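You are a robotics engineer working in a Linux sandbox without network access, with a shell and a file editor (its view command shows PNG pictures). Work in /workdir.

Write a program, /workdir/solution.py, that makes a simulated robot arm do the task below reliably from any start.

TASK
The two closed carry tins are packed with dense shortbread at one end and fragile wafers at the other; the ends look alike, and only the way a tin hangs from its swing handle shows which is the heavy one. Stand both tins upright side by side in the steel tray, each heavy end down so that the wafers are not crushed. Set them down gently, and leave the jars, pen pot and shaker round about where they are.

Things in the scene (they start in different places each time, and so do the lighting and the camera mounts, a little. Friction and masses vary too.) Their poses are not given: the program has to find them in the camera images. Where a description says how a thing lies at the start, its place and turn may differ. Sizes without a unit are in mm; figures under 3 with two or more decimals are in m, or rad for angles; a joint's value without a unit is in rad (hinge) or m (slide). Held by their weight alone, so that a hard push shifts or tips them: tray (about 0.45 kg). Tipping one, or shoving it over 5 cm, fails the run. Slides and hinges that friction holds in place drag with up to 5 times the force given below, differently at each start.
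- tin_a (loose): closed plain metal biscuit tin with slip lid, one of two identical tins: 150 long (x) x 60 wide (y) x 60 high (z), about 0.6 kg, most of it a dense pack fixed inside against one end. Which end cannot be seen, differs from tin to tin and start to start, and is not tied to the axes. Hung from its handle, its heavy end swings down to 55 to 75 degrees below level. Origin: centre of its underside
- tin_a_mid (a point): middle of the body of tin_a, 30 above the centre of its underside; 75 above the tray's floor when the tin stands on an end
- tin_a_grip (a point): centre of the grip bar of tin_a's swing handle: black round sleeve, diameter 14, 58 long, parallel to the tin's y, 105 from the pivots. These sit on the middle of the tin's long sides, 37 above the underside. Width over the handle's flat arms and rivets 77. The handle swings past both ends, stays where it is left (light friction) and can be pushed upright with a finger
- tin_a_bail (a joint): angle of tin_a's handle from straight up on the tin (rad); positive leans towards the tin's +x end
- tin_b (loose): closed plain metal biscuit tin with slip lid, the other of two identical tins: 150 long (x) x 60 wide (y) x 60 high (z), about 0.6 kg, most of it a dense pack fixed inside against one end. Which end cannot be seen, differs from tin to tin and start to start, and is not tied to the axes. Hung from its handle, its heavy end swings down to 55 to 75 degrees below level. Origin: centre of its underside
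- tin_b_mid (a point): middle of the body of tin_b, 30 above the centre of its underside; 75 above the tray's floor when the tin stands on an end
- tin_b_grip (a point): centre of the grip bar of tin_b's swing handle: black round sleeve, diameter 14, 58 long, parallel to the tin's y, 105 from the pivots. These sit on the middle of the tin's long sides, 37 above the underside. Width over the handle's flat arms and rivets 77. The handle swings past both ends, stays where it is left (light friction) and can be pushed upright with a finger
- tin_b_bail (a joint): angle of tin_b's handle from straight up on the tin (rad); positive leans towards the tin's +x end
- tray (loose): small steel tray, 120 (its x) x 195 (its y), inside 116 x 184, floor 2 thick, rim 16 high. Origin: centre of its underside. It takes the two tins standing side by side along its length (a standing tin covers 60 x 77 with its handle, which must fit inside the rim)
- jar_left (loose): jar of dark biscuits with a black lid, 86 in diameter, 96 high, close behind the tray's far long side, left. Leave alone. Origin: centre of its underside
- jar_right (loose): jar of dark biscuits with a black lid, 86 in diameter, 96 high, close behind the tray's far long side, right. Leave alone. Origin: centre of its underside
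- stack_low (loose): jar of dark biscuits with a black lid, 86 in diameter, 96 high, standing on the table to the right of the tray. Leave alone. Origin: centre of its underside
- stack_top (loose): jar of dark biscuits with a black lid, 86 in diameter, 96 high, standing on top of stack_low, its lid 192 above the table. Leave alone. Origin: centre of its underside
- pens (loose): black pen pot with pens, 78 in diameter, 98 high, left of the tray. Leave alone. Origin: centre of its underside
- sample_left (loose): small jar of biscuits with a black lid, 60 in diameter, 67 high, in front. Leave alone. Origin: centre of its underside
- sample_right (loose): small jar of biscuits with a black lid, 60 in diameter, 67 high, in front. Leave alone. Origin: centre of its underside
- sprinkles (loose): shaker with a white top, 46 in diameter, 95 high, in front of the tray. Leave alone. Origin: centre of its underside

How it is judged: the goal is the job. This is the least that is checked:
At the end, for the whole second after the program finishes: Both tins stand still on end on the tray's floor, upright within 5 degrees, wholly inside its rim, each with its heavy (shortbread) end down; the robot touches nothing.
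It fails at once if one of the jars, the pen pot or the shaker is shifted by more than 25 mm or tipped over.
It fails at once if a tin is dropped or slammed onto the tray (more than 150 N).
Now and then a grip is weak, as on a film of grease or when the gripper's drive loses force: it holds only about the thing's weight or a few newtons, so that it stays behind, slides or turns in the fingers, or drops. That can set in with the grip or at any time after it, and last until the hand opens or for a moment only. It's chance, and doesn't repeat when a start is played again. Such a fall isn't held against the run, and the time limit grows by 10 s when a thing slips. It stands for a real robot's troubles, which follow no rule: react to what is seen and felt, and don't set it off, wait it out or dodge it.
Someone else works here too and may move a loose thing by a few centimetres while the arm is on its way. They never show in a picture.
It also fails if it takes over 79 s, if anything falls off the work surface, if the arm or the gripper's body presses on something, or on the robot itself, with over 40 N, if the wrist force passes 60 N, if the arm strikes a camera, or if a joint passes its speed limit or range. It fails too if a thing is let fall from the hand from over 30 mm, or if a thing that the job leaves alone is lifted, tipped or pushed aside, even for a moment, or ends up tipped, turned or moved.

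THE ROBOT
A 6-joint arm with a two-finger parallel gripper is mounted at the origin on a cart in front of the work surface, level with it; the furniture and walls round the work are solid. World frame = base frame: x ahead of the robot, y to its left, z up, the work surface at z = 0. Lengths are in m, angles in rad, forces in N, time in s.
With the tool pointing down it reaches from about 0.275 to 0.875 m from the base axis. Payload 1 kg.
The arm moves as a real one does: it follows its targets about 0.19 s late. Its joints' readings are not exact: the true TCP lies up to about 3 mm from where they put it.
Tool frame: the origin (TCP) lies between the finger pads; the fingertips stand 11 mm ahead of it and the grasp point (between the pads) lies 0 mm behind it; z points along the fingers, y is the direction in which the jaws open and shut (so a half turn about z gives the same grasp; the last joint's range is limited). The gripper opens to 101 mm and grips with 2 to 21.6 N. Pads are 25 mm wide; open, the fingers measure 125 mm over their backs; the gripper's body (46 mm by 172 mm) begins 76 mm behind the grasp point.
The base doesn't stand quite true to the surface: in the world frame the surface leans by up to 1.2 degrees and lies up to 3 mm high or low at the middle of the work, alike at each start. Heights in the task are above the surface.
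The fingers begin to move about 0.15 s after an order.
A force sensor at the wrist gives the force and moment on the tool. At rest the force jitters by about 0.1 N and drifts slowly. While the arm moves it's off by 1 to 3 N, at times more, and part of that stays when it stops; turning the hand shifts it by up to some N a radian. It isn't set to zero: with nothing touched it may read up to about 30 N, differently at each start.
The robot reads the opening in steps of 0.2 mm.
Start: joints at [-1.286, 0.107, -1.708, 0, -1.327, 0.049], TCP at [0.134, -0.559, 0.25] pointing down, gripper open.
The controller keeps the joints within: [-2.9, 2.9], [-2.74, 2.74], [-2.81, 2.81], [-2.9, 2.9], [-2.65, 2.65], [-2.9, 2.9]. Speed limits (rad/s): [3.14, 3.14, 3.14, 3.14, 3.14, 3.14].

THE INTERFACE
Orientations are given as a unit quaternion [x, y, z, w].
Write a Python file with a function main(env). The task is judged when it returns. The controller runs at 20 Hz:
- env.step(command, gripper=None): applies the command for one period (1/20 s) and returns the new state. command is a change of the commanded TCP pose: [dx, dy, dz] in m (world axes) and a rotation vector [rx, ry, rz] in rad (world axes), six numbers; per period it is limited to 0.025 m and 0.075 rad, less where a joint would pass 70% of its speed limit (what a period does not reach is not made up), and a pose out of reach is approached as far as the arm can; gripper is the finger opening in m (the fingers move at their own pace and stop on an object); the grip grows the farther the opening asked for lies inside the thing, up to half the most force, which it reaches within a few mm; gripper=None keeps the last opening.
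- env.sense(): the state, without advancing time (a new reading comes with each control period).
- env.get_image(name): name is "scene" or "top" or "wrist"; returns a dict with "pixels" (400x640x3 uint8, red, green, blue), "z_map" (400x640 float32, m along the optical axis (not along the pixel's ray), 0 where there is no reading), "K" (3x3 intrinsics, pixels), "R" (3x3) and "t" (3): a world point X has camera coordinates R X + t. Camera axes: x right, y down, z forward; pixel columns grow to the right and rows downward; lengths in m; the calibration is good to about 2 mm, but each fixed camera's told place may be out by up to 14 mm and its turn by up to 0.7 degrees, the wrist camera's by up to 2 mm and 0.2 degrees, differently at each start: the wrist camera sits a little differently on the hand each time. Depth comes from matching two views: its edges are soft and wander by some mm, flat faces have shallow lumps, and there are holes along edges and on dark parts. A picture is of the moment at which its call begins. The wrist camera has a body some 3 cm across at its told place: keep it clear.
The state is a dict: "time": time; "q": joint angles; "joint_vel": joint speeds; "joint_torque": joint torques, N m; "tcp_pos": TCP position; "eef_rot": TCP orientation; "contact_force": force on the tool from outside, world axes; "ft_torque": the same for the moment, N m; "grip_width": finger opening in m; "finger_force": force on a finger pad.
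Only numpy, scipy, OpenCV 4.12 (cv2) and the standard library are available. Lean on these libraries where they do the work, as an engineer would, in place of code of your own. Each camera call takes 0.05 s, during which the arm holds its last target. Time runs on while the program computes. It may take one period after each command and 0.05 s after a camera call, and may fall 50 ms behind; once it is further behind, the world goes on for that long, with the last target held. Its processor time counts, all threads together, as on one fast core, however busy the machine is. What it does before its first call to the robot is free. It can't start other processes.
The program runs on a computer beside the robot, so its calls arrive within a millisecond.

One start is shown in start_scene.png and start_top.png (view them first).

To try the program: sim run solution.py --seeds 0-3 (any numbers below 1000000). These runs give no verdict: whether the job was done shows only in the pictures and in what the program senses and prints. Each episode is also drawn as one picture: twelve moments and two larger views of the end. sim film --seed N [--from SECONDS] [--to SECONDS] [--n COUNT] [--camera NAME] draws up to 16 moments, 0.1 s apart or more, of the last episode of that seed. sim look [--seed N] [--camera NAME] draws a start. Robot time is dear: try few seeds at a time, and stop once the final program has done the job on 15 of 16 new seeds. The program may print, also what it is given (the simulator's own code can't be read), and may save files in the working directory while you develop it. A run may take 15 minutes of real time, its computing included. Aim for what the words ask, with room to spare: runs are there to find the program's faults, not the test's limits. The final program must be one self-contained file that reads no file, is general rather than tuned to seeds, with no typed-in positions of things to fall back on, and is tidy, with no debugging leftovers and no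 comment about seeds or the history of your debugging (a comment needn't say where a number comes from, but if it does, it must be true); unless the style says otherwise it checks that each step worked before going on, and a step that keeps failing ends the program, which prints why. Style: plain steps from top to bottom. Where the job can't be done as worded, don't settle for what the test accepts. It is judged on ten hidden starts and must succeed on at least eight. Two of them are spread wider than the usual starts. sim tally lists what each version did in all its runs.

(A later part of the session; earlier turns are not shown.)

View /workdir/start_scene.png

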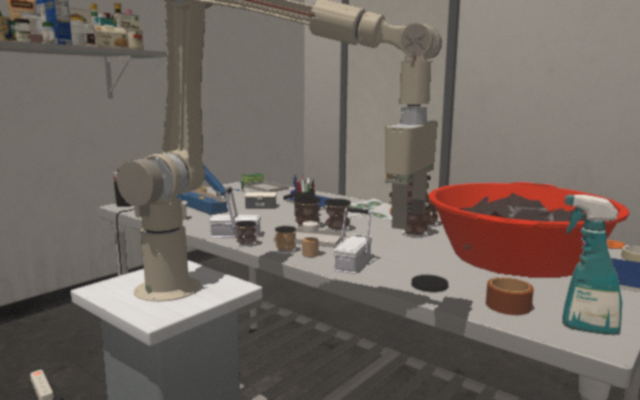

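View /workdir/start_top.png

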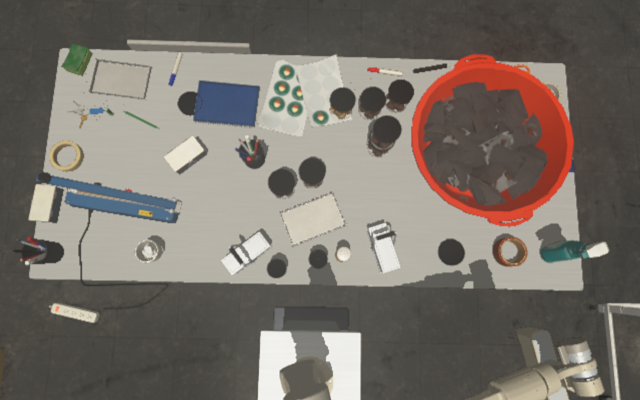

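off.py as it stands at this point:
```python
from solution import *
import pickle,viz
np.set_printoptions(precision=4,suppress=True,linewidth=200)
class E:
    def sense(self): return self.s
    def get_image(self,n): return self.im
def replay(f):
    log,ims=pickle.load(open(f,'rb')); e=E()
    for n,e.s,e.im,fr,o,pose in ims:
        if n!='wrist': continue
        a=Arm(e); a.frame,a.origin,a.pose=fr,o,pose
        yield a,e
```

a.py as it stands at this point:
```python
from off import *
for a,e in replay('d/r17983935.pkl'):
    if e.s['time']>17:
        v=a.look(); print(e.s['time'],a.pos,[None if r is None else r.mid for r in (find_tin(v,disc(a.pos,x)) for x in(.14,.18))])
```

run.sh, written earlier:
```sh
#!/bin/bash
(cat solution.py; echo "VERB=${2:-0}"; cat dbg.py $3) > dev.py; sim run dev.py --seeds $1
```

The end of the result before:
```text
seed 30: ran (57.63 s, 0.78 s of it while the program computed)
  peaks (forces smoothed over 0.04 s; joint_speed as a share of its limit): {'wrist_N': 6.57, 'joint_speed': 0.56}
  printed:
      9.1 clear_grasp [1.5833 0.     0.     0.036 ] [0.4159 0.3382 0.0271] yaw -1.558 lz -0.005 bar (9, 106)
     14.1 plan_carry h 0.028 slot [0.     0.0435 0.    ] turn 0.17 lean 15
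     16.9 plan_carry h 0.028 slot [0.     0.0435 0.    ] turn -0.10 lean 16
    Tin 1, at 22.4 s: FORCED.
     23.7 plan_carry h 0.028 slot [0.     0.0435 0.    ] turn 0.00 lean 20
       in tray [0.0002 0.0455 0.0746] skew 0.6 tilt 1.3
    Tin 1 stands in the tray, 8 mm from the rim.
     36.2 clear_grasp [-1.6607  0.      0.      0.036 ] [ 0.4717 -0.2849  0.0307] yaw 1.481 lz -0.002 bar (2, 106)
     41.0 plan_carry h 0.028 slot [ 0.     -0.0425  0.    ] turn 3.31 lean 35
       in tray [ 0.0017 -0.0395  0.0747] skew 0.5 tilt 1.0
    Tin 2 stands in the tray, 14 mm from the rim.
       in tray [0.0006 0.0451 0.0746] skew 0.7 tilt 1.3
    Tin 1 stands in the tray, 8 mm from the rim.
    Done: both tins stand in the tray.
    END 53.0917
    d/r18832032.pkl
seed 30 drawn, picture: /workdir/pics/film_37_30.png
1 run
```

```bash
cd /workdir; sim run solution.py --seeds 1000-1007 | grep -v "printed:"
```

```text
seed 1000: ran (39.45 s, 0.8 s of it while the program computed)
  peaks (forces smoothed over 0.04 s; joint_speed as a share of its limit): {'wrist_N': 6.8, 'joint_speed': 0.36}
    Tin 1 stands in the tray, 9 mm from the rim.
    Tin 2 stands in the tray, 12 mm from the rim.
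    Tin 1 stands in the tray, 7 mm from the rim.
    Done: both tins stand in the tray.
seed 1001: ran (38.85 s, 0.85 s of it while the program computed)
  peaks (forces smoothed over 0.04 s; joint_speed as a share of its limit): {'wrist_N': 6.99, 'joint_speed': 0.4}
    Tin 1 stands in the tray, 9 mm from the rim.
    Tin 2 stands in the tray, 11 mm from the rim.
    Tin 1 stands in the tray, 11 mm from the rim.
    Done: both tins stand in the tray.
seed 1002: ran (40.17 s, 0.77 s of it while the program computed)
  peaks (forces smoothed over 0.04 s; joint_speed as a share of its limit): {'wrist_N': 6.88, 'joint_speed': 0.54}
    Tin 1 stands in the tray, 12 mm from the rim.
    Tin 2 stands in the tray, 6 mm from the rim.
    Tin 1 stands in the tray, 11 mm from the rim.
    Done: both tins stand in the tray.
seed 1003: ran (38.73 s, 0.73 s of it while the program computed)
  peaks (forces smoothed over 0.04 s; joint_speed as a share of its limit): {'wrist_N': 6.29, 'joint_speed': 0.53}
    Tin 1 stands in the tray, 10 mm from the rim.
    Tin 2 stands in the tray, 6 mm from the rim.
    Tin 1 stands in the tray, 11 mm from the rim.
    Done: both tins stand in the tray.
seed 1004: ran (38.13 s, 0.68 s of it while the program computed)
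  peaks (forces smoothed over 0.04 s; joint_speed as a share of its limit): {'wrist_N': 6.38, 'joint_speed': 0.25}
    Tin 1 stands in the tray, 9 mm from the rim.
    Tin 2 stands in the tray, 10 mm from the rim.
    Tin 1 stands in the tray, 8 mm from the rim.
    Done: both tins stand in the tray.
seed 1005: ran (37.24 s, 0.74 s of it while the program computed)
  peaks (forces smoothed over 0.04 s; joint_speed as a share of its limit): {'wrist_N': 6.46, 'joint_speed': 0.52}
    Tin 1 stands in the tray, 11 mm from the rim.
    Tin 2 stands in the tray, 7 mm from the rim.
    Tin 1 stands in the tray, 11 mm from the rim.
    Done: both tins stand in the tray.
seed 1006: ran (42.53 s, 0.68 s of it while the program computed)
  peaks (forces smoothed over 0.04 s; joint_speed as a share of its limit): {'wrist_N': 6.09, 'joint_speed': 0.53}
    Tin 1 stands in the tray, 7 mm from the rim.
    Tin 2 stands in the tray, 10 mm from the rim.
    Tin 1 stands in the tray, 7 mm from the rim.
    Done: both tins stand in the tray.
seed 1007: ran (41.35 s, 0.75 s of it while the program computed)
  peaks (forces smoothed over 0.04 s; joint_speed as a share of its limit): {'wrist_N': 6.85, 'joint_speed': 0.5}
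    Tin 1 stands in the tray, 10 mm from the rim.
    Tin 2 stands in the tray, 9 mm from the rim.
    Tin 1 stands in the tray, 12 mm from the rim.
    Done: both tins stand in the tray.
seed 1000 drawn, picture: /workdir/pics/film_45_1000.png
seed 1001 drawn, picture: /workdir/pics/film_45_1001.png
seed 1002 drawn, picture: /workdir/pics/film_45_1002.png
seed 1003 drawn, picture: /workdir/pics/film_45_1003.png
seed 1004 drawn, picture: /workdir/pics/film_45_1004.png
seed 1005 drawn, picture: /workdir/pics/film_45_1005.png
seed 1006 drawn, picture: /workdir/pics/film_45_1006.png
seed 1007 drawn, picture: /workdir/pics/film_45_1007.png
8 run
```

```bash
cd /workdir; sim run solution.py --seeds 1008-1015 | grep -v "printed:\|drawn"; python3 -c "
import cv2,glob,numpy as np
I=[cv2.putText(cv2.resize(cv2.imread(glob.glob('pics/film_*_%d.png'%s)[0])[675:,:600],(480,360)),str(s),(380,25),0,.8,(0,255,255),2) for s in range(1000,1016)]
cv2.imwrite('d/m.png',np.vstack([np.hstack(I[i:i+4]) for i in range(0,16,4)]))"; sim tally | tail -8
```

View /workdir/d/m.png

```text
seed 1008: ran (39.81 s, 0.81 s of it while the program computed)
  peaks (forces smoothed over 0.04 s; joint_speed as a share of its limit): {'wrist_N': 6.53, 'joint_speed': 0.37}
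    Tin 1 stands in the tray, 11 mm from the rim.
    Tin 2 stands in the tray, 7 mm from the rim.
    Tin 1 stands in the tray, 11 mm from the rim.
    Done: both tins stand in the tray.
seed 1009: ran (48.73 s, 0.68 s of it while the program computed)
  peaks (forces smoothed over 0.04 s; joint_speed as a share of its limit): {'wrist_N': 6.54, 'joint_speed': 0.5}
    Tin 1 stands in the tray, 8 mm from the rim.
    Tin 2, at 35.4 s: the tin's low edge is not in its place.
    Tin 2 stands in the tray, 12 mm from the rim.
    Tin 1 stands in the tray, 7 mm from the rim.
    Done: both tins stand in the tray.
seed 1010: ran (41.63 s, 0.78 s of it while the program computed)
  peaks (forces smoothed over 0.04 s; joint_speed as a share of its limit): {'wrist_N': 7.34, 'joint_speed': 0.53}
    Tin 1 stands in the tray, 9 mm from the rim.
    Tin 2 stands in the tray, 10 mm from the rim.
    Tin 1 stands in the tray, 10 mm from the rim.
    Done: both tins stand in the tray.
seed 1011: ran (40.62 s, 0.72 s of it while the program computed)
  peaks (forces smoothed over 0.04 s; joint_speed as a share of its limit): {'wrist_N': 6.96, 'joint_speed': 0.54}
    Tin 1 stands in the tray, 11 mm from the rim.
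    Tin 2 stands in the tray, 8 mm from the rim.
    Tin 1 stands in the tray, 11 mm from the rim.
    Done: both tins stand in the tray.
seed 1012: ran (40.44 s, 0.64 s of it while the program computed)
  peaks (forces smoothed over 0.04 s; joint_speed as a share of its limit): {'wrist_N': 6.46, 'joint_speed': 0.49}
    Tin 1 stands in the tray, 9 mm from the rim.
    Tin 2 stands in the tray, 8 mm from the rim.
    Tin 1 stands in the tray, 11 mm from the rim.
    Done: both tins stand in the tray.
seed 1013: ran (40.57 s, 0.67 s of it while the program computed)
  peaks (forces smoothed over 0.04 s; joint_speed as a share of its limit): {'wrist_N': 5.94, 'joint_speed': 0.55}
    Tin 1 stands in the tray, 11 mm from the rim.
    Tin 2 stands in the tray, 10 mm from the rim.
    Tin 1 stands in the tray, 9 mm from the rim.
    Done: both tins stand in the tray.
seed 1014: ran (38.09 s, 0.74 s of it while the program computed)
  peaks (forces smoothed over 0.04 s; joint_speed as a share of its limit): {'wrist_N': 5.9, 'joint_speed': 0.34}
    Tin 1 stands in the tray, 8 mm from the rim.
    Tin 2 stands in the tray, 13 mm from the rim.
    Tin 1 stands in the tray, 8 mm from the rim.
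    Done: both tins stand in the tray.
seed 1015: ran (53.04 s, 0.69 s of it while the program computed)
  peaks (forces smoothed over 0.04 s; joint_speed as a share of its limit): {'wrist_N': 7.26, 'joint_speed': 0.54}
    Tin 1, at 22.3 s: the tin's low edge is not in its place.
    Tin 1 stands in the tray, 9 mm from the rim.
    Tin 2 stands in the tray, 10 mm from the rim.
    Tin 1 stands in the tray, 12 mm from the rim.
    Done: both tins stand in the tray.
8 run
version 13, dev.py: 1 runs, on seeds 10; peak wrist force 6 N, highest fall 36 mm, largest shift of a thing to be left alone 303 mm
version 14, dev.py: 1 runs, on seeds 8; peak wrist force 6 N, highest fall 641 mm, largest shift of a thing to be left alone 873 mm
version 15, dev.py: 1 runs, on seeds 4; peak wrist force 6 N, highest fall 28 mm, largest shift of a thing to be left alone 165 mm
version 16, dev.py: 1 runs, on seeds 13; peak wrist force 6 N, highest fall 35 mm, largest shift of a thing to be left alone 407 mm
version 17, dev.py: 1 runs, on seeds 4; peak wrist force 6 N, highest fall 25 mm, largest shift of a thing to be left alone 357 mm
version 18, dev.py: 8 runs, on seeds 20-27; peak wrist force 7 N, highest fall 1 mm, largest shift of a thing to be left alone 437 mm
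version 19, dev.py: 1 runs, on seeds 30; peak wrist force 7 N, highest fall 0 mm, largest shift of a thing to be left alone 410 mm
version 20, solution.py as it stands: 16 runs, on seeds 1000-1015; peak wrist force 7 N, highest fall 1 mm, largest shift of a thing to be left alone 374 mm
```

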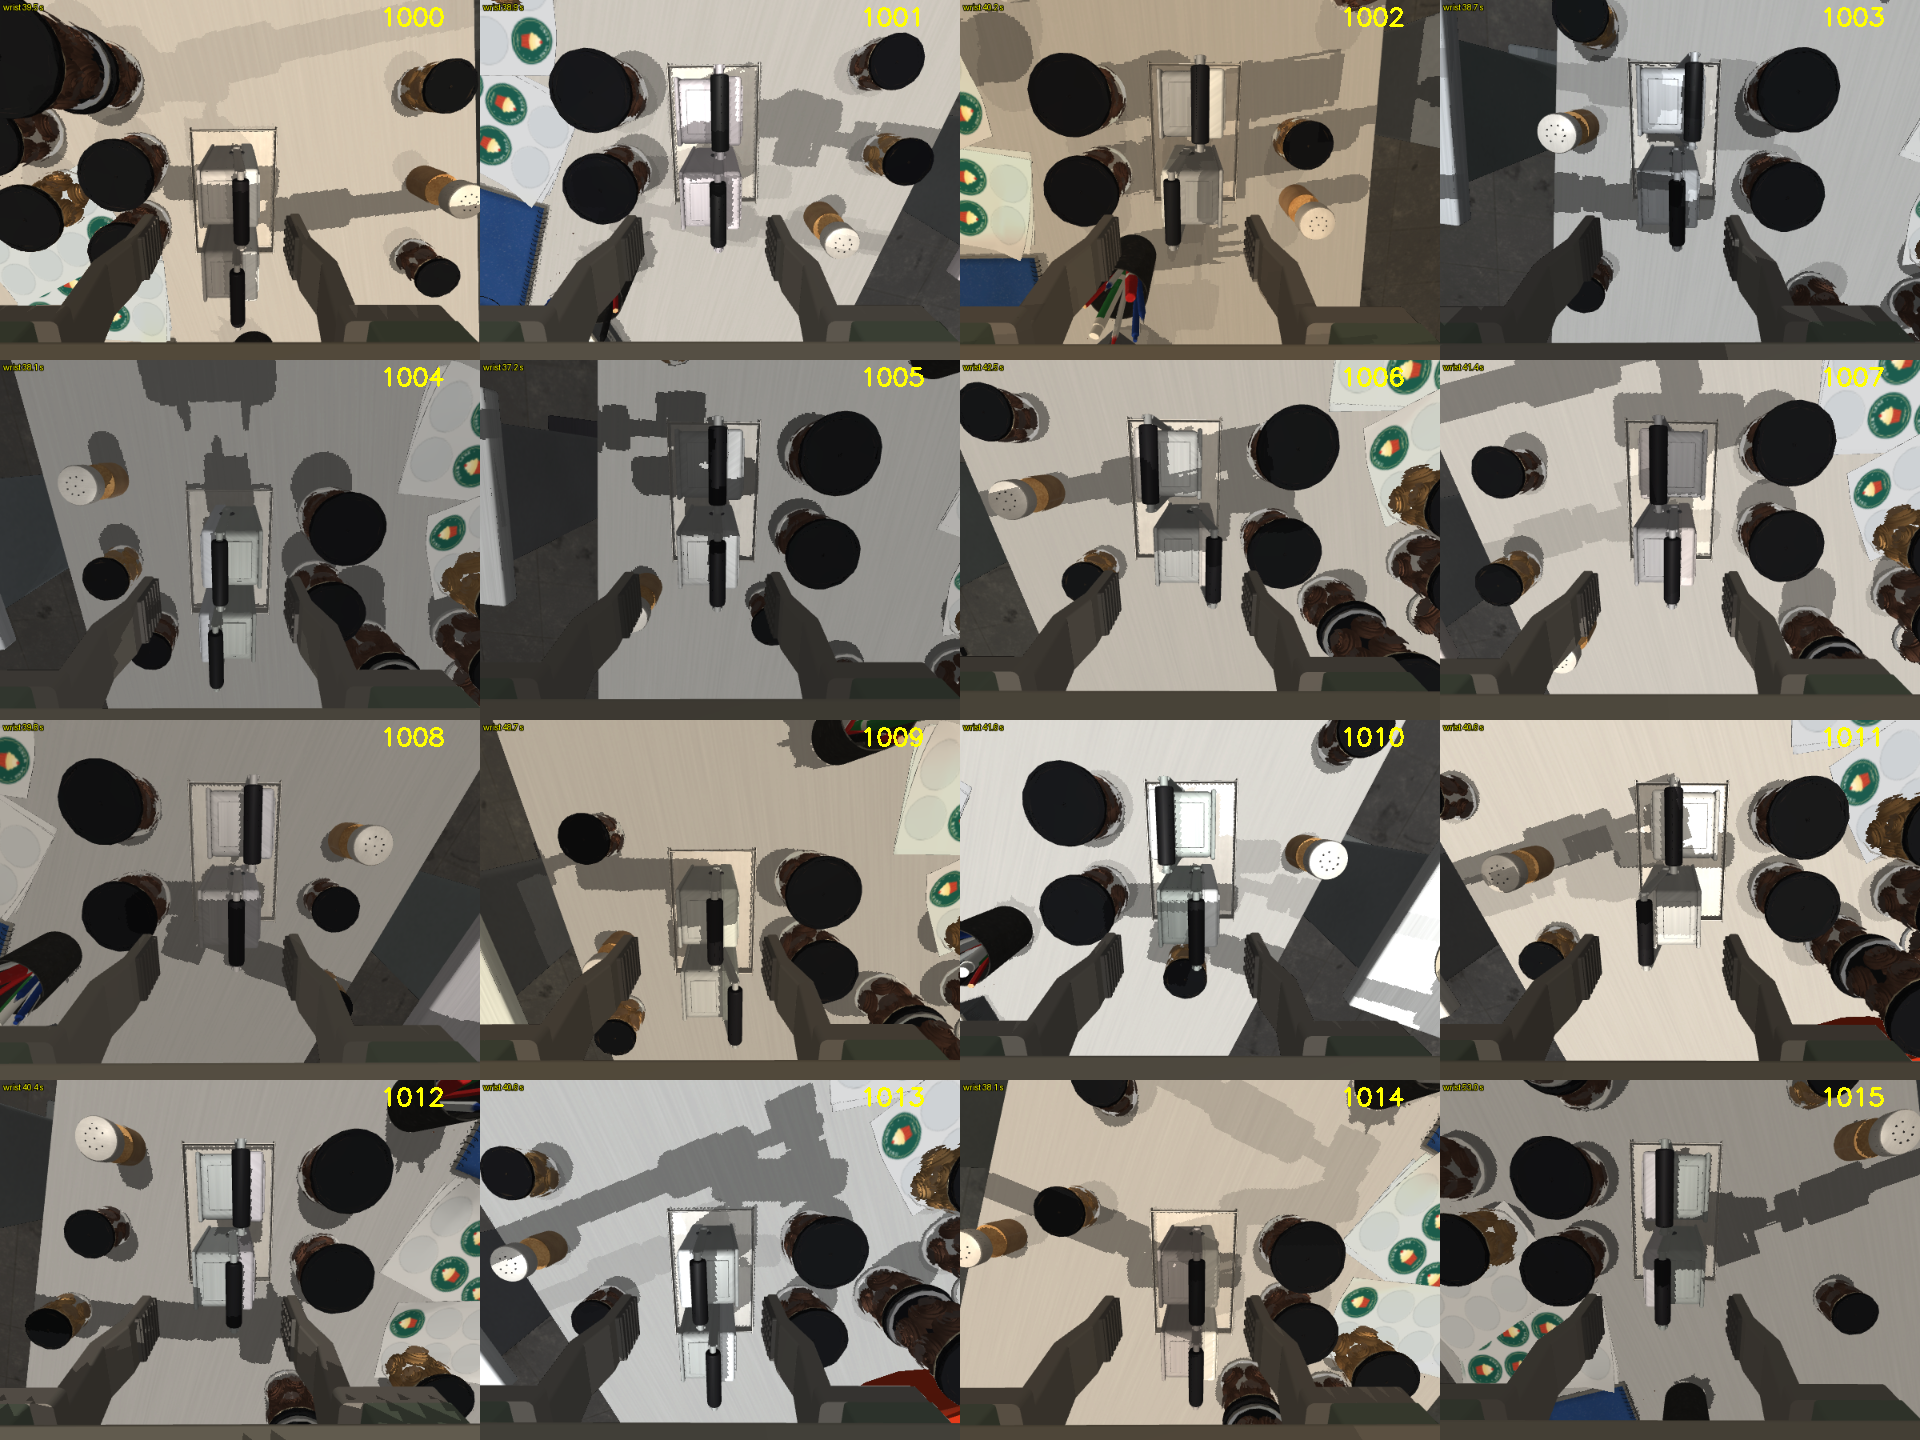

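```bash
cd /workdir; sim tally | cut -c1-190; cat > a.py <<'E'
from off import *
I=[]
for f,rep in (('old/r17983935',165),('old/r17813457',None),('old/r17332944',None),('old/r18479361',357),('old/r17874793',303),('old/r18416877',407),('d/r18832032',410)):
    seq=[]
    for a,e in replay(f+'.pkl'):
        if e.s['grip_width']>.05 and e.s['time']>4.2 and a.pos[0]>.2:
            t=find_tin(a.look(),disc(a.pos,.05))
            if t is not None and t.bar is not None: seq.append(t)
    ends=[i for i,t in enumerate(seq) if t.length_axis[2]>.9]
    pairs=[(0,-1)] if not ends else [(0,ends[0]),(ends[0]+1,ends[1])]
    print(f,rep,[[round(1e3*np.linalg.norm((1-u)*(seq[i].pivot-seq[j].pivot)+u*(seq[i].bar-seq[j].bar))) for u in(0,.6,1)] for i,j in pairs])
    T=[cv2.cvtColor(i[2]['pixels'],cv2.COLOR_RGB2GRAY) for i in pickle.load(open(f+'.pkl','rb'))[1] if i[0]=='top']
    I.append(np.dstack([T[0],T[0],T[-1]]))
cv2.imwrite('d/m.png',np.vstack([np.hstack(I[:2]+I[3:4]),np.hstack(I[4:7])]))
E
python3 a.py; sim film --seed 1009 --from 30 --to 44 --n 12 --camera wrist; sim film --seed 1015 --from 17 --to 31 --n 12 --camera wrist
```

View /workdir/d/m.png

```text
versions 1-8: 19 runs
version 9, dev.py: 1 runs, on seeds 14; peak wrist force 8 N, highest fall 14 mm, largest shift of a thing to be left alone 315 mm
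version 10, dev.py: 1 runs, on seeds 15; peak wrist force 6 N, highest fall 19 mm, largest shift of a thing to be left alone 275 mm
version 11, dev.py: 1 runs, on seeds 16; peak wrist force 7 N, highest fall 13 mm, largest shift of a thing to be left alone 334 mm
version 12, dev.py: 1 runs, on seeds 13; peak wrist force 5 N, highest fall 34 mm, largest shift of a thing to be left alone 53 mm
version 13, dev.py: 1 runs, on seeds 10; peak wrist force 6 N, highest fall 36 mm, largest shift of a thing to be left alone 303 mm
version 14, dev.py: 1 runs, on seeds 8; peak wrist force 6 N, highest fall 641 mm, largest shift of a thing to be left alone 873 mm
version 15, dev.py: 1 runs, on seeds 4; peak wrist force 6 N, highest fall 28 mm, largest shift of a thing to be left alone 165 mm
version 16, dev.py: 1 runs, on seeds 13; peak wrist force 6 N, highest fall 35 mm, largest shift of a thing to be left alone 407 mm
version 17, dev.py: 1 runs, on seeds 4; peak wrist force 6 N, highest fall 25 mm, largest shift of a thing to be left alone 357 mm
version 18, dev.py: 8 runs, on seeds 20-27; peak wrist force 7 N, highest fall 1 mm, largest shift of a thing to be left alone 437 mm
version 19, dev.py: 1 runs, on seeds 30; peak wrist force 7 N, highest fall 0 mm, largest shift of a thing to be left alone 410 mm
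version 20, solution.py as it stands: 16 runs, on seeds 1000-1015; peak wrist force 7 N, highest fall 1 mm, largest shift of a thing to be left alone 374 mm
old/r17983935 165 [[209, 228, 256]]
old/r17813457 None [[54, 121, 171]]
old/r17332944 None [[55, 122, 172]]
old/r18479361 357 [[296, 321, 340], [318, 299, 288]]
old/r17874793 303 [[264, 247, 236], [176, 184, 189]]
old/r18416877 407 [[151, 151, 150], [401, 414, 425]]
d/r18832032 410 [[377, 374, 371], [242, 247, 251]]
picture: /workdir/pics/part_0_1009.png
picture: /workdir/pics/part_1_1015.png
```

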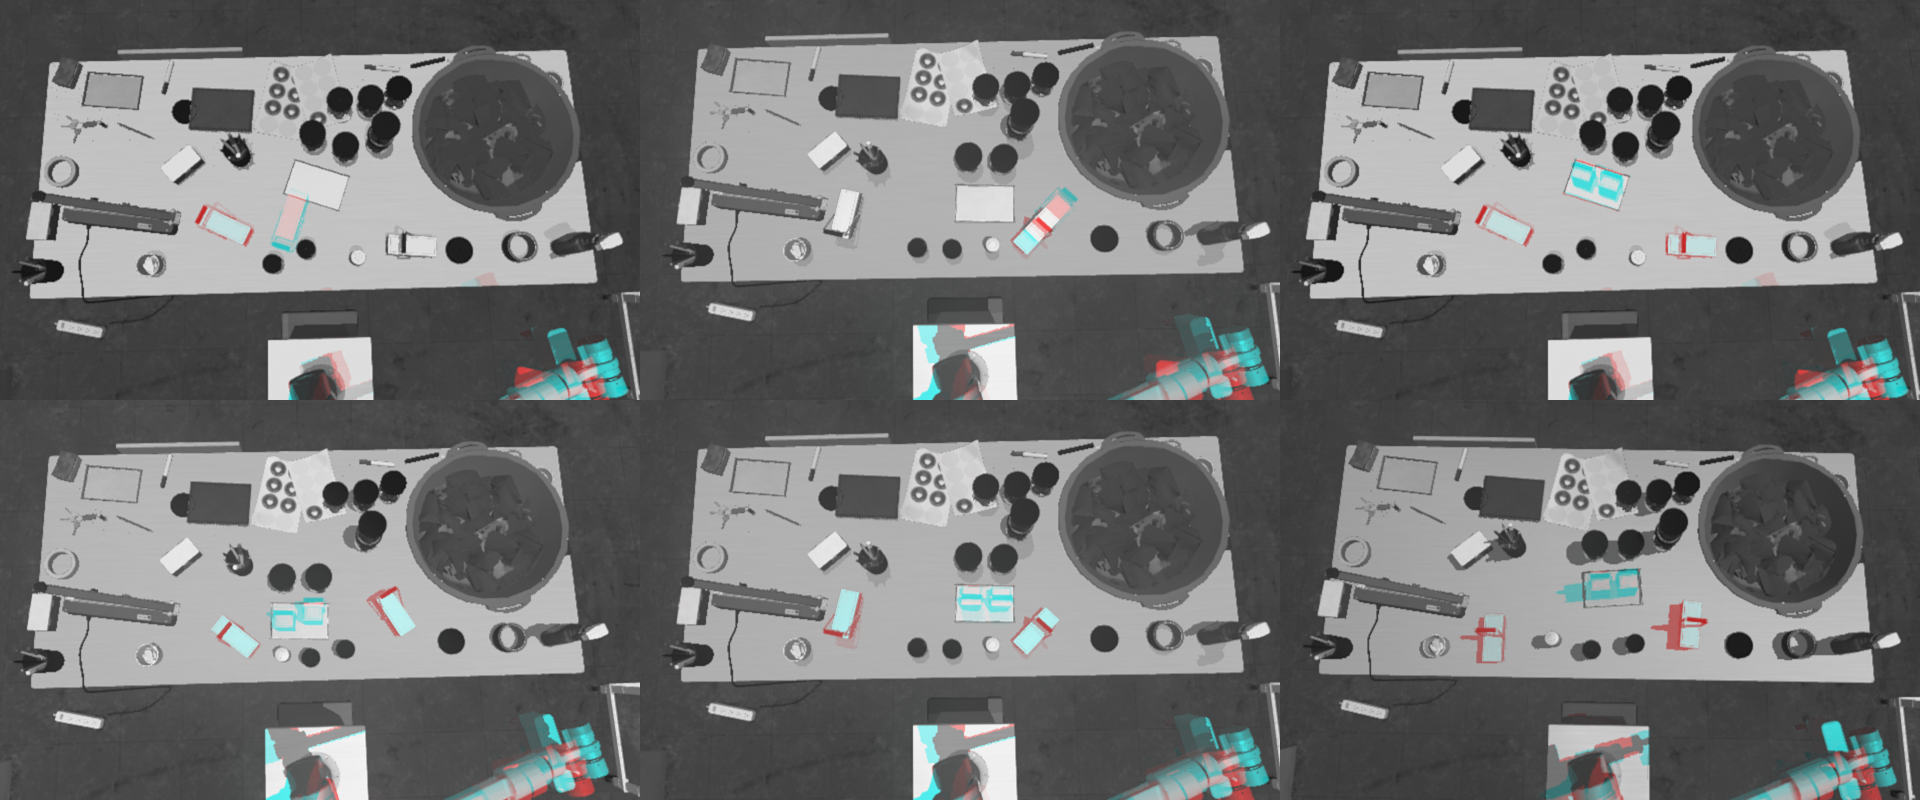

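```bash
cd /workdir; python3 -c "
import cv2,numpy as np
cv2.imwrite('d/n.png',np.vstack([cv2.imread('pics/part_0_1009.png'),cv2.imread('pics/part_1_1015.png')]))"
for s in $(seq 1000 1015); do sim film --seed $s --n 2 --camera top; done | awk '{print $2}' > d/list; python3 -c "
import cv2,numpy as np
I=[]
for f in open('d/list').read().split():
    g=cv2.imread(f,0); h,w=g.shape
    w=int(round(h*1.6)); a,b=g[:,:w],g[:,w:2*w]
    I.append(cv2.putText(cv2.resize(np.dstack([a,a,b])[int(.22*h):int(.78*h),int(.29*w):int(.71*w)],(480,400),interpolation=cv2.INTER_CUBIC),f[-8:-4],(5,20),0,.7,(0,255,255),2))
print(g.shape)
cv2.imwrite('d/m.png',np.vstack([np.hstack(I[i:i+4]) for i in range(0,16,4)]))"
```

View /workdir/d/m.png

View /workdir/d/n.png

```text
Traceback (most recent call last):
  File "<string>", line 7, in <module>
    I.append(cv2.putText(cv2.resize(np.dstack([a,a,b])[int(.22*h):int(.78*h),int(.29*w):int(.71*w)],(480,400),interpolation=cv2.INTER_CUBIC),f[-8:-4],(5,20),0,.7,(0,255,255),2))
                                    ~~~~~~~~~^^^^^^^^^
ValueError: all the input array dimensions except for the concatenation axis must match exactly, but along dimension 1, the array at index 0 has size 720 and the array at index 2 has size 480
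```

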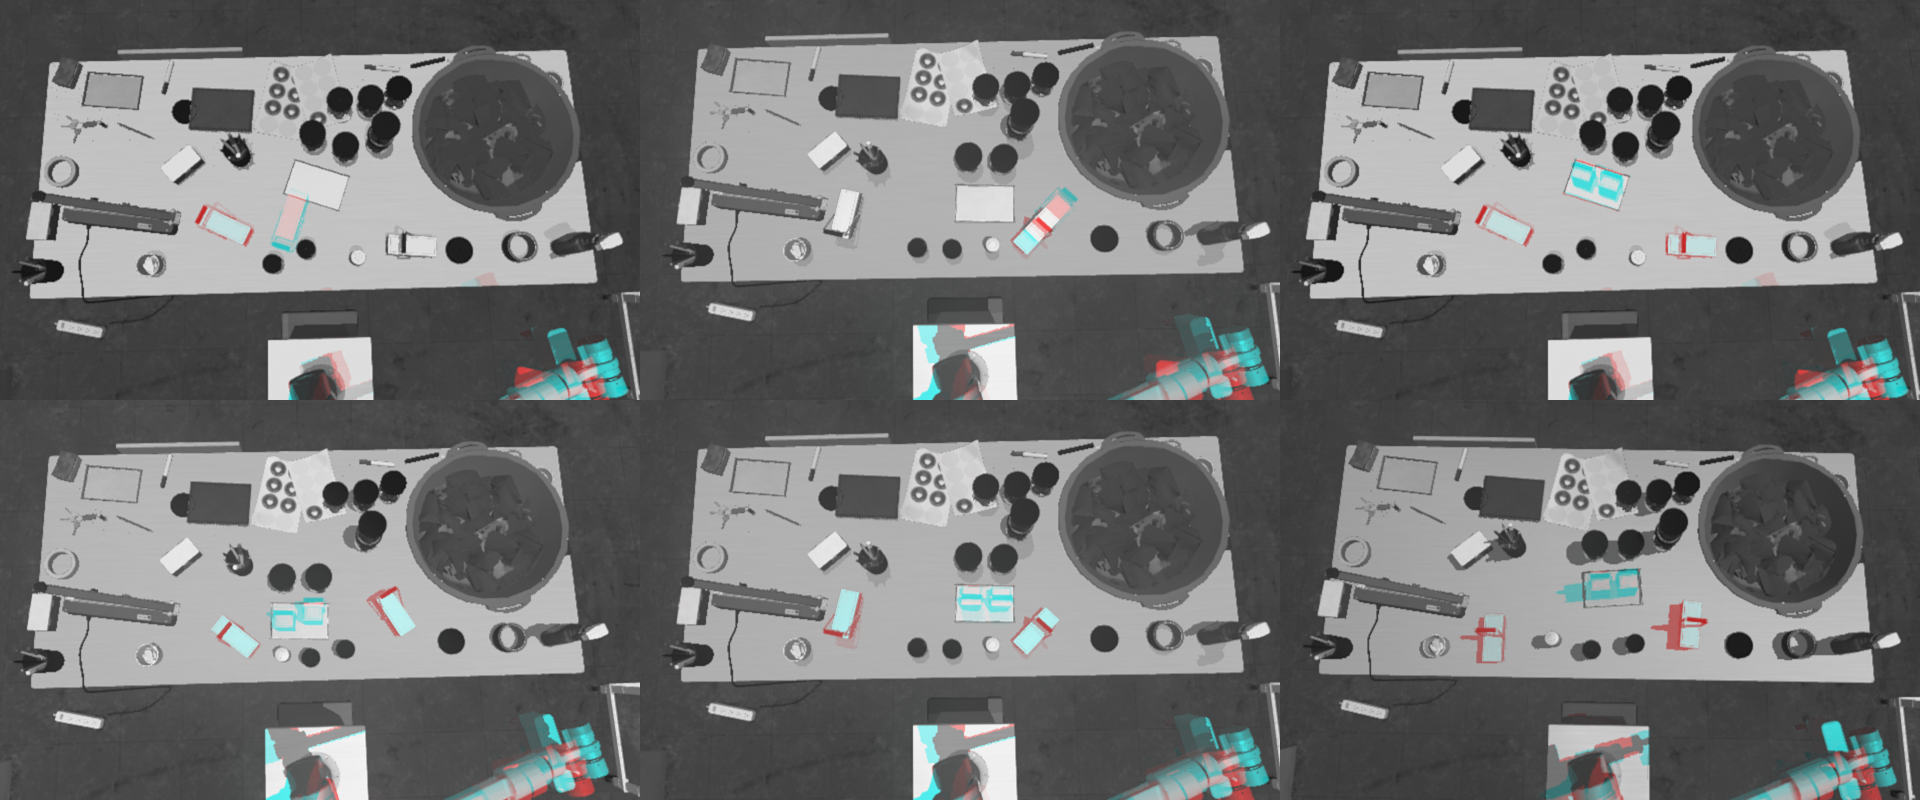

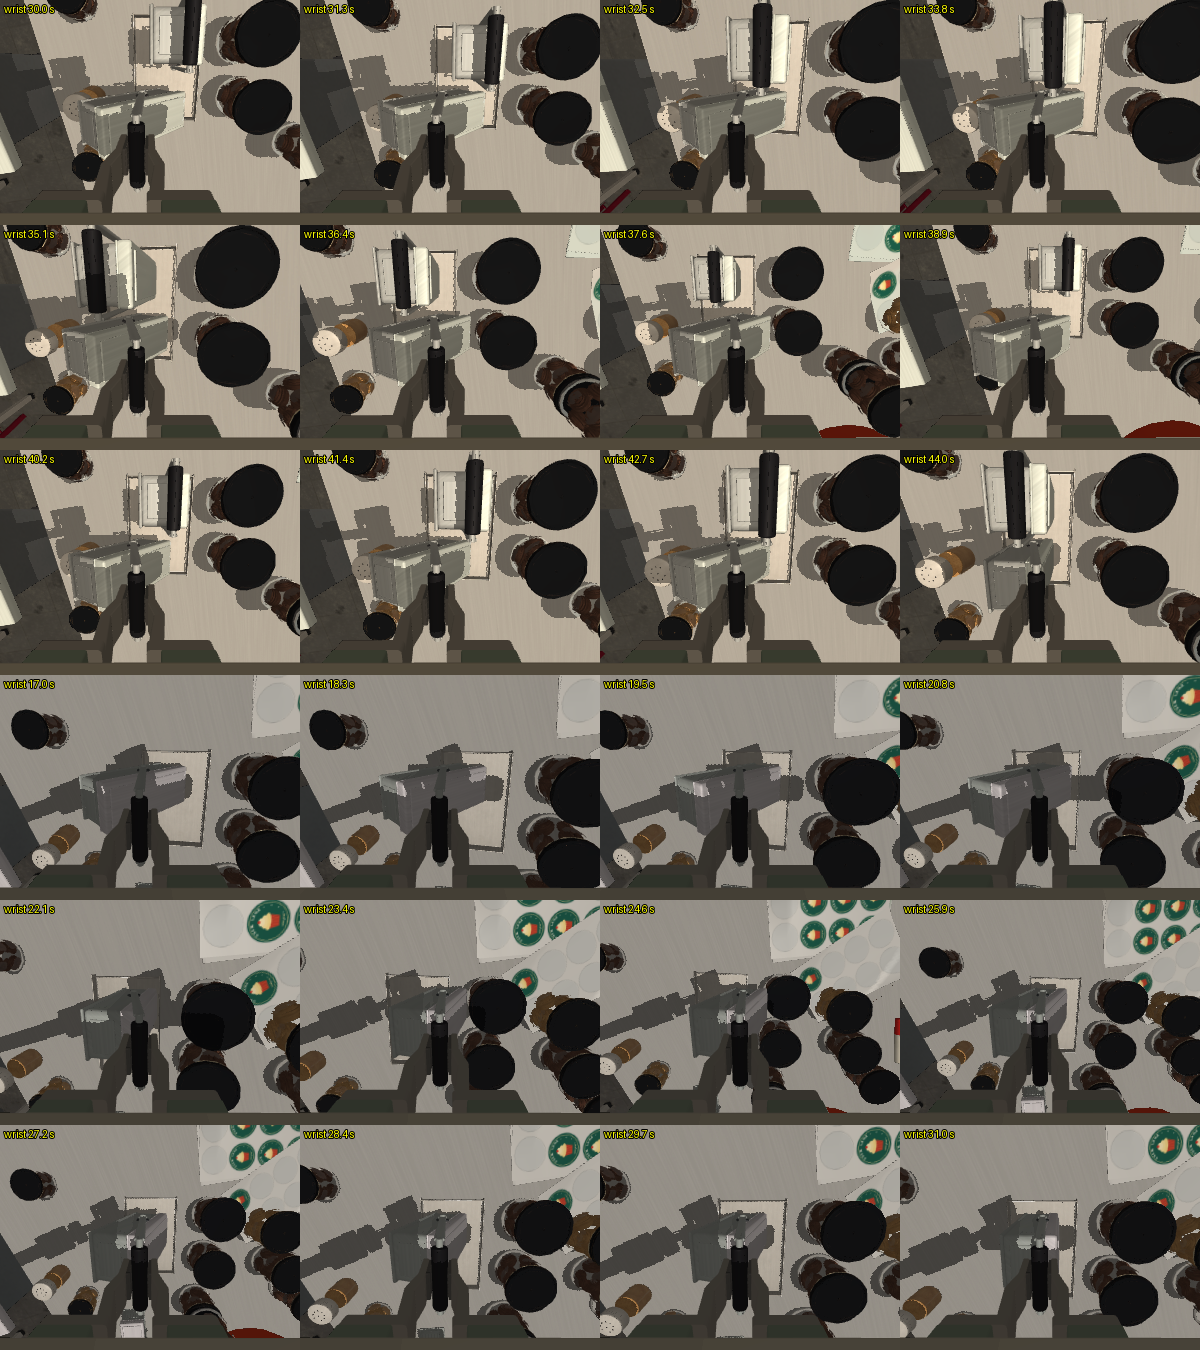

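```bash
cd /workdir; python3 -c "
import cv2,numpy as np
I=[]
for f in open('d/list').read().split():
    g=cv2.imread(f,0); h,w=g.shape
    w//=2; a,b=g[:,:w],g[:,w:2*w]
    I.append(cv2.putText(cv2.resize(np.dstack([a,a,b])[int(.22*h):int(.78*h),int(.25*w):int(.75*w)],(480,400),interpolation=cv2.INTER_CUBIC),f[-8:-4],(5,20),0,.7,(0,255,255),2))
cv2.imwrite('d/o.png',np.vstack([np.hstack(I[i:i+4]) for i in range(0,16,4)]))"
(sim film --seed 1009 --from 0 --to 48.5 --n 2 --camera top; sim film --seed 1009 --from 0 --to 48.5 --n 2 --camera scene; sim film --seed 1015 --from 0 --to 39 --n 2 --camera top) | awk '{print $2}' > d/list2; python3 -c "
import cv2,numpy as np
I=[]
for f in open('d/list2').read().split():
    g=cv2.imread(f,0); a,b=g[:,:600],g[:,600:]
    I.append(cv2.resize(np.dstack([a,a,b])[120:320,210:410],None,fx=3,fy=3,interpolation=cv2.INTER_CUBIC))
cv2.imwrite('d/n.png',np.hstack(I))"
```

View /workdir/d/o.png

View /workdir/d/n.png

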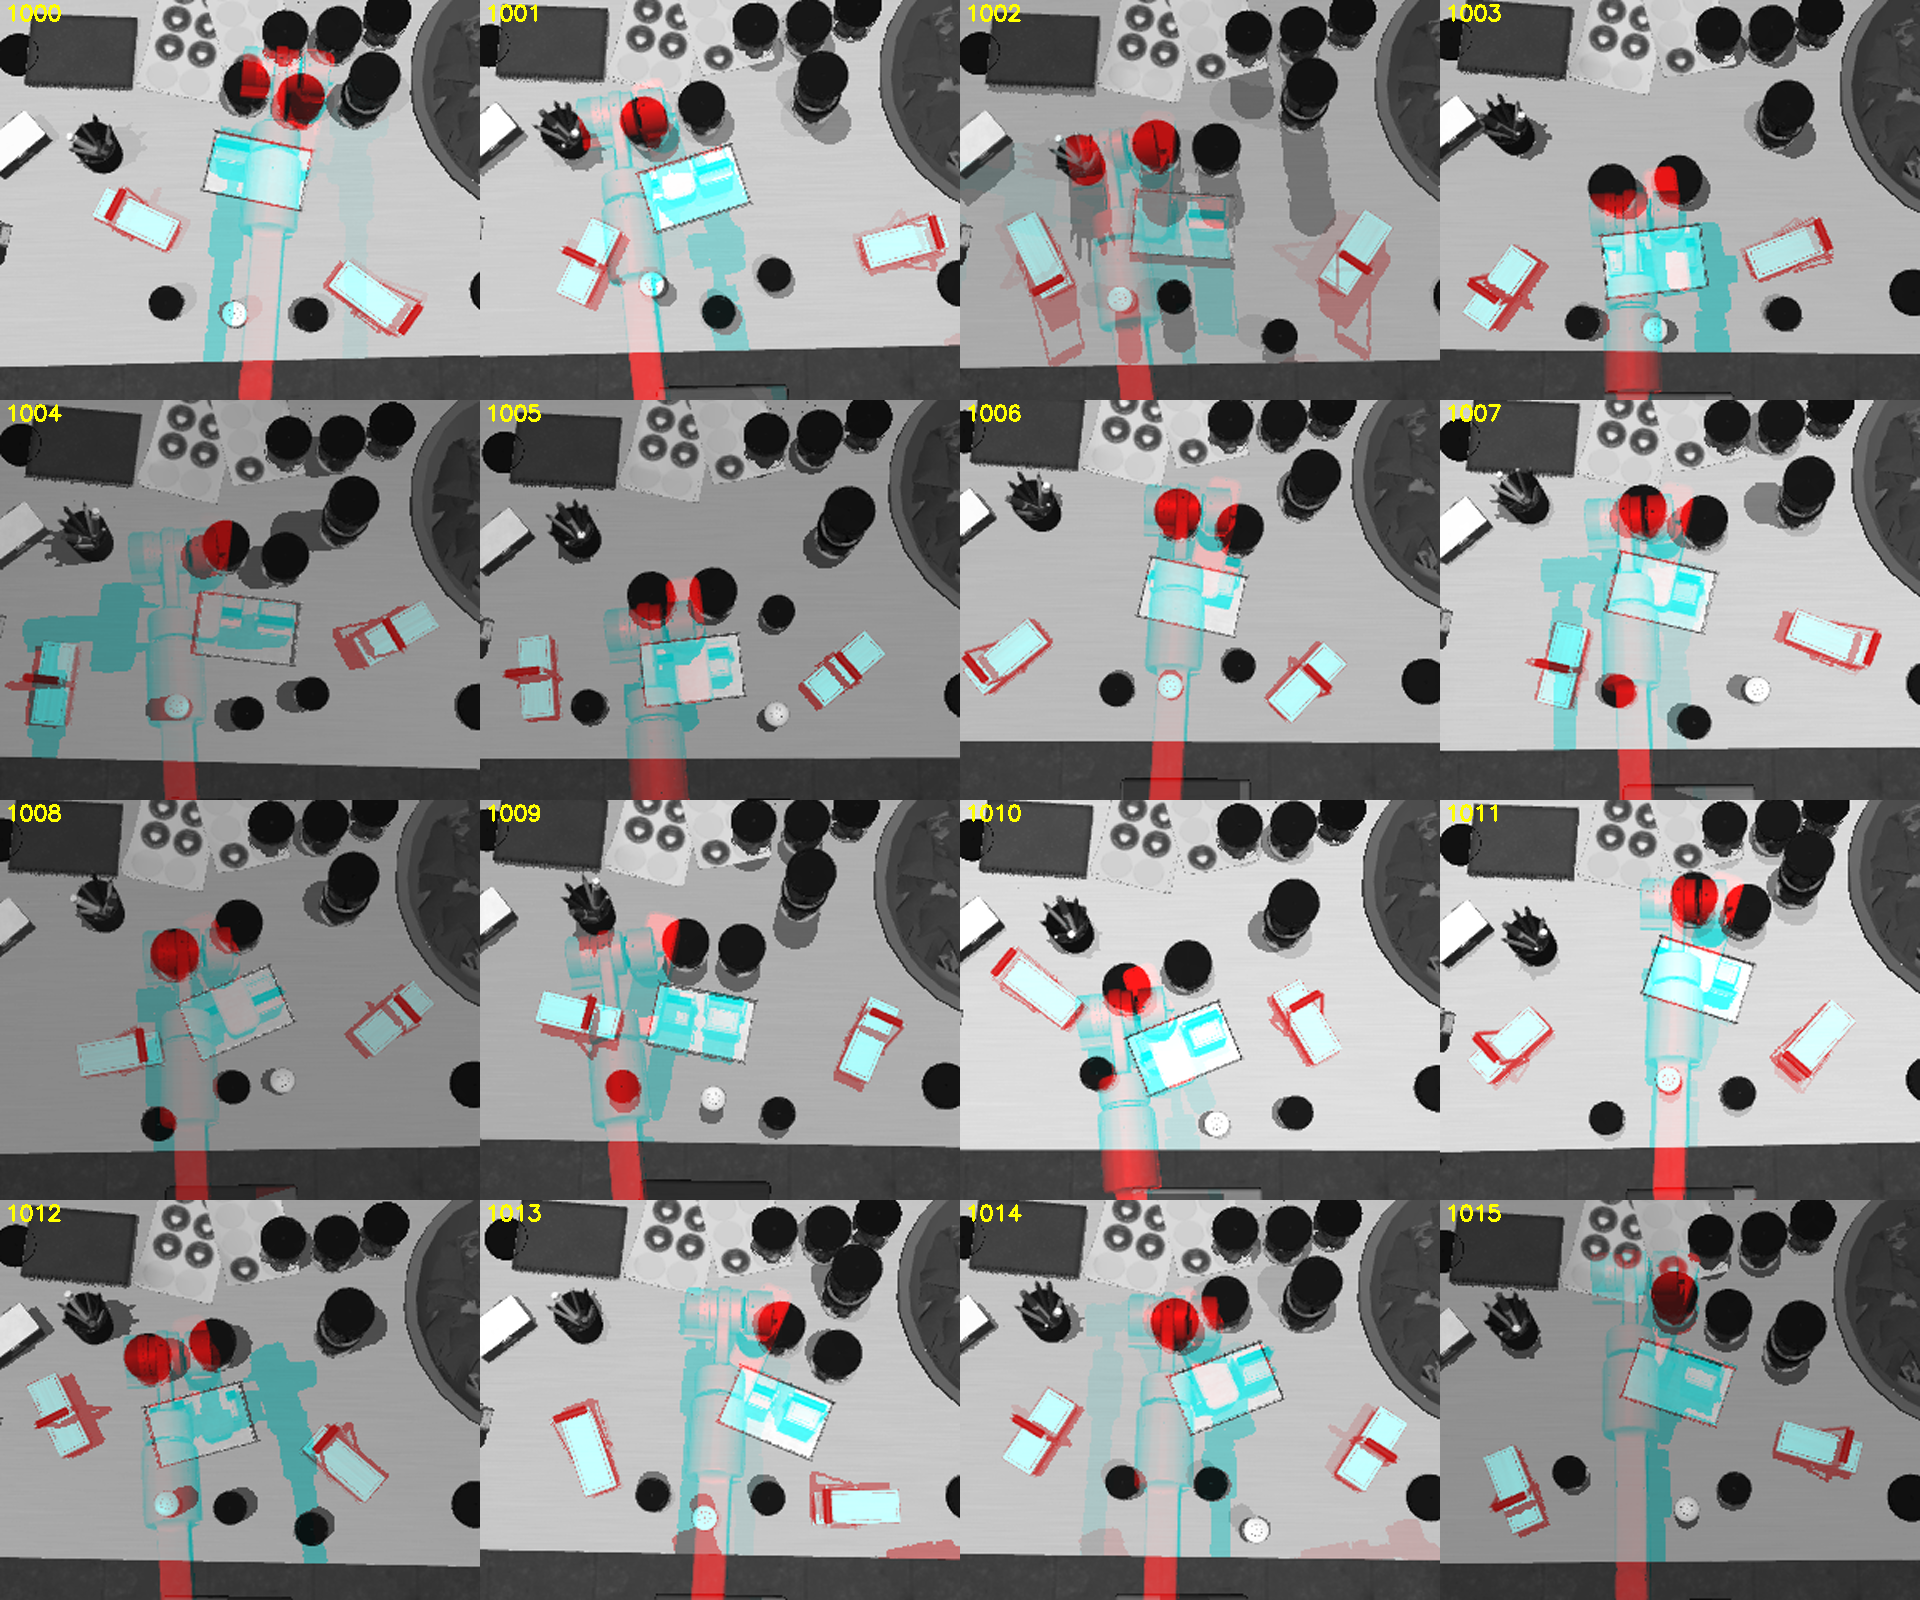

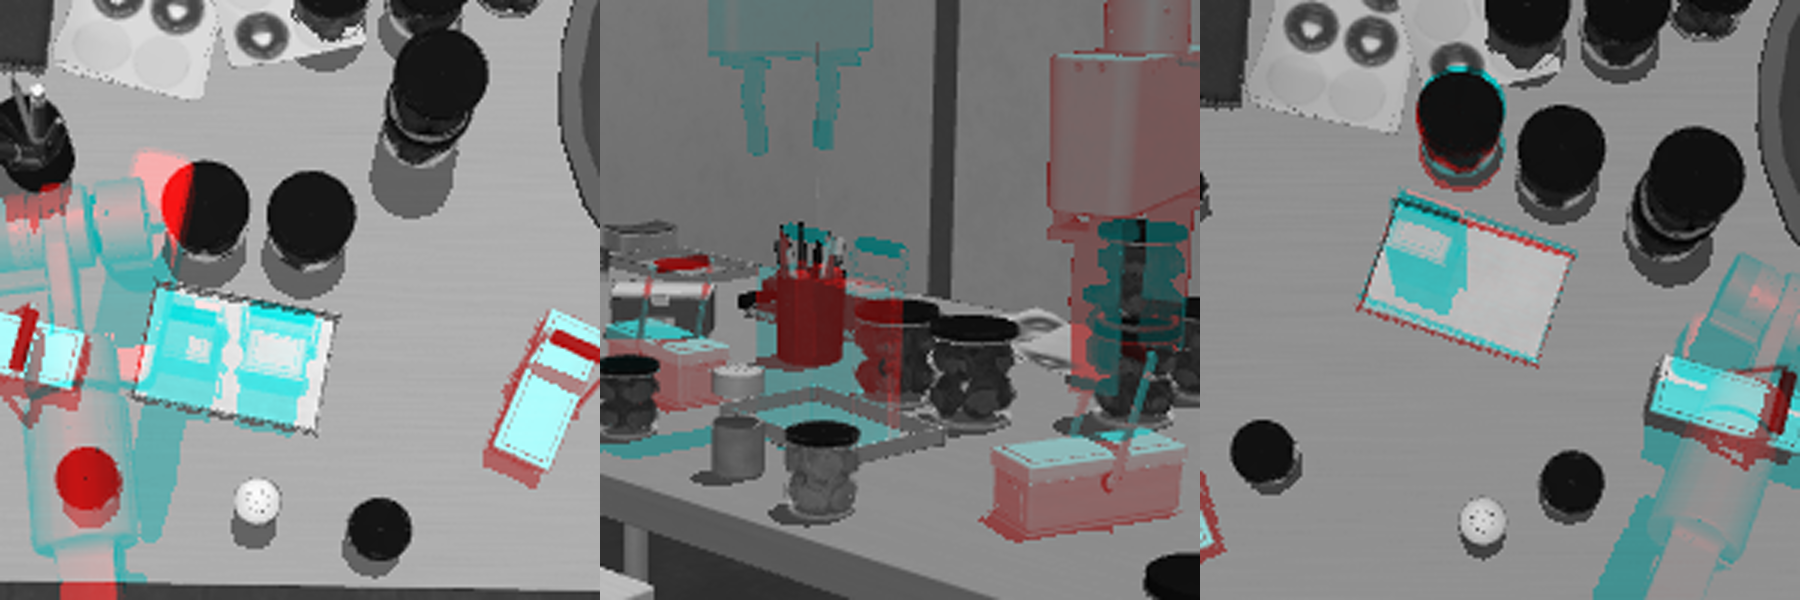

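```bash
cd /workdir; mv d/r*.pkl old/; bash run.sh 1015 1 | cut -c1-150 | sed -n '5,26p;/pkl/p'; cat > a.py <<'E'
from off import *
import glob
log,_=pickle.load(open(glob.glob('d/r*.pkl')[0],'rb'))
t=np.array([s['time'] for s,c in log]); cmd=np.array(START_TCP)+np.cumsum([c[:3] for s,c in log],0)
pos=np.array([s['tcp_pos'] for s,c in log]); F=np.array([s['contact_force'] for s,c in log]); i=np.searchsorted(t,19.5)
for k in range(i-4,i+60,2): print(t[k].round(2),((cmd[k]-pos[i])*1e3).round(1),((pos[k]-pos[i])*1e3).round(1),(F[k]-F[i-40:i-30].mean(0)).round(1))
E
python3 a.py
```

```text
      3.3 find_tray [ 0.6312 -0.0216  0.0014] -0.319
      5.1 find_tin [0.4257 0.2738 0.0284] yaw -1.161 lz 0.001 bar (15, 106)
      6.1 find_tin [0.4261 0.2736 0.0281] yaw -1.163 lz -0.001 bar (15, 106)
      6.1 clear_grasp [-1.1628  0.      0.      0.036 ] [0.4261 0.2736 0.0281] yaw -1.163 lz -0.001 bar (15, 106)
     11.2 find_hang mid [-0.0018  0.0054 -0.1077] edge [0.4018 0.2647 0.0316] lean -44.6 roll 1.2 F [ 0.7 -0.  -5.5]
     11.2 plan_carry h 0.028 slot [0.     0.0435 0.    ] turn 2.42 lean 45
     14.8 find_hang mid [-0.0017  0.0056 -0.1077] edge [0.6206 0.0431 0.0309] lean -44.5 roll 1.1 F [ 0.2  0.  -5.7]
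     14.8 find_tray [ 0.6334 -0.0224  0.0012] -0.317
     15.7 find_hang mid [-0.0019  0.0054 -0.1077] edge [0.6191 0.0276 0.0322] lean -44.6 roll 1.3 F [ 0.5 -0.  -5.7]
     15.7 find_tray [ 0.6334 -0.0225  0.0012] -0.321
     18.1 find_hang mid [-0.0019  0.0222 -0.1055] edge [0.6206 0.0273 0.0007] lean -35.6 roll 1.1 F [-0.6  0.1 -3.8]
     20.4 find_hang mid [-0.0021  0.0367 -0.1017] edge [0.6432 0.0198 0.0005] lean -27.0 roll 1.0 F [-0.9 -0.1  0.6]
     22.3 find_hang mid [-0.0018  0.033  -0.099 ] edge [0.7043 0.0014 0.0006] lean 0.1 roll -0.0 F [-0.7 -0.1 -0.8]
    Tin 1, at 22.3 s: the tin's low edge is not in its place.
     23.7 find_hang mid [-0.0015  0.0072 -0.1059] edge [0.6922 0.0052 0.0273] lean -15.2 roll 0.2 F [ 0.5  0.3 -5.8]
     23.7 plan_carry h 0.105 slot [0.     0.0435 0.    ] turn 0.00 lean 15
     25.9 find_hang mid [-0.0016  0.0068 -0.1059] edge [0.6245 0.0409 0.1055] lean -15.3 roll 0.1 F [ 0.2  0.  -5.4]
     25.9 find_tray [ 0.6418 -0.0253  0.0015] -0.351
     28.2 find_hang mid [-0.0015  0.0069 -0.106 ] edge [0.6283 0.0267 0.029 ] lean -15.1 roll -0.1 F [ 0.4 -0.2 -5.9]
     28.2 find_tray [ 0.6416 -0.026   0.0013] -0.354
     30.0 find_hang mid [-0.0016  0.0074 -0.1059] edge [0.6282 0.0253 0.0006] lean -15.0 roll -0.1 F [-0.2 -0.1 -3.4]
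     31.4 find_hang mid [-0.0017  0.0086 -0.104 ] edge [0.6278 0.0249 0.0001] lean -1.4 roll 0.1 F [ 0.5  0.1 -1.5]
    d/r19268636.pkl
19.32 [-1.5  0.4 -1. ] [-7.5  2.5  0.4] [-0.8  0.1  5.2]
19.42 [ 1.9 -0.7 -0.8] [-3.6  1.2  0.2] [-0.6  0.4  6.9]
19.52 [ 5.  -1.8 -0.6] [0. 0. 0.] [-0.8  0.4  7.7]
19.62 [ 7.8 -2.7 -0.8] [ 3.3 -1.1 -0.3] [-0.3  0.5  7.2]
19.72 [10.1 -3.4 -1.2] [ 6.3 -2.1 -0.6] [-0.7 -0.   6.9]
19.82 [12.  -4.1 -1.6] [ 8.9 -3.  -0.9] [-0.9  0.6  7.1]
19.92 [13.3 -4.5 -1. ] [11.1 -3.7 -1.3] [-0.3 -0.   6.7]
20.02 [14.1 -4.8 -1.2] [12.5 -4.2 -1.6] [-0.2  0.   7.4]
20.12 [14.4 -4.9 -0.9] [13.6 -4.6 -1.9] [-0.   0.2  7.3]
20.22 [14.4 -4.9 -0.7] [14.1 -4.8 -1.9] [-0.5  0.2  6.6]
20.32 [14.4 -4.9 -0.5] [14.3 -4.8 -1.9] [-1.   0.   6.4]
20.47 [14.5 -4.9 -0.7] [14.6 -4.9 -1.7] [-0.5  0.2  6. ]
20.57 [15.2 -5.2 -0.8] [14.6 -4.9 -1.7] [-0.2  0.2  5.9]
20.67 [16.6 -5.6 -0.9] [14.9 -5.  -1.7] [-0.6  0.3  5.8]
20.77 [18.7 -6.3 -1.1] [16.  -5.4 -1.7] [ 0.3 -0.   5. ]
20.87 [21.2 -7.2 -1. ] [17.8 -6.  -1.7] [ 0.2 -0.3  5.3]
20.97 [24.3 -8.2 -1.7] [20.  -6.8 -1.8] [-0.2 -0.2  5.3]
21.07 [27.6 -9.3 -2.2] [22.8 -7.7 -2.1] [-1.   0.3  5.7]
21.17 [ 31.2 -10.4  -2.7] [26.  -8.8 -2.5] [-0.1 -0.1  5.5]
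21.27 [ 34.7 -11.6  -3.9] [29.3 -9.9 -3.2] [-0.8 -0.8  5.2]
21.37 [ 38.2 -12.7  -4.9] [ 32.7 -11.   -4. ] [ 0.4 -0.3  5.2]
21.47 [ 41.4 -13.8  -6.3] [ 36.3 -12.2  -5.1] [ 0.6 -0.8  5.4]
21.57 [ 44.2 -14.7  -7.5] [ 39.5 -13.3  -6.3] [ 0.6 -1.1  4.9]
21.67 [ 46.6 -15.5  -8.6] [ 42.5 -14.3  -7.6] [ 0.2 -0.6  4.8]
21.77 [ 48.4 -16.1  -9.8] [ 45.1 -15.2  -8.8] [1.1 0.2 4.2]
21.87 [ 49.7 -16.5 -10.4] [ 47.3 -15.9  -9.9] [ 0.7 -0.9  4.8]
21.97 [ 50.3 -16.7 -10.4] [ 48.  -16.2 -10.2] [-0.5 -0.8  5.3]
22.07 [ 50.4 -16.7  -9.9] [ 48.9 -16.5 -10.5] [-0.6 -0.   5.7]
22.17 [ 50.4 -16.7  -9.8] [ 49.4 -16.5 -10.5] [-1.3 -0.4  5. ]
22.27 [ 50.4 -16.7  -9.8] [ 50.  -16.4 -10.5] [-0.6 -0.1  5. ]
22.42 [ 50.4 -16.8  -8.6] [ 50.2 -16.5 -10.5] [-0.8  0.1  5.4]
22.52 [ 50.5 -16.8  -5.2] [ 50.9 -16.6 -10.5] [-0.1  0.3  4.8]
```

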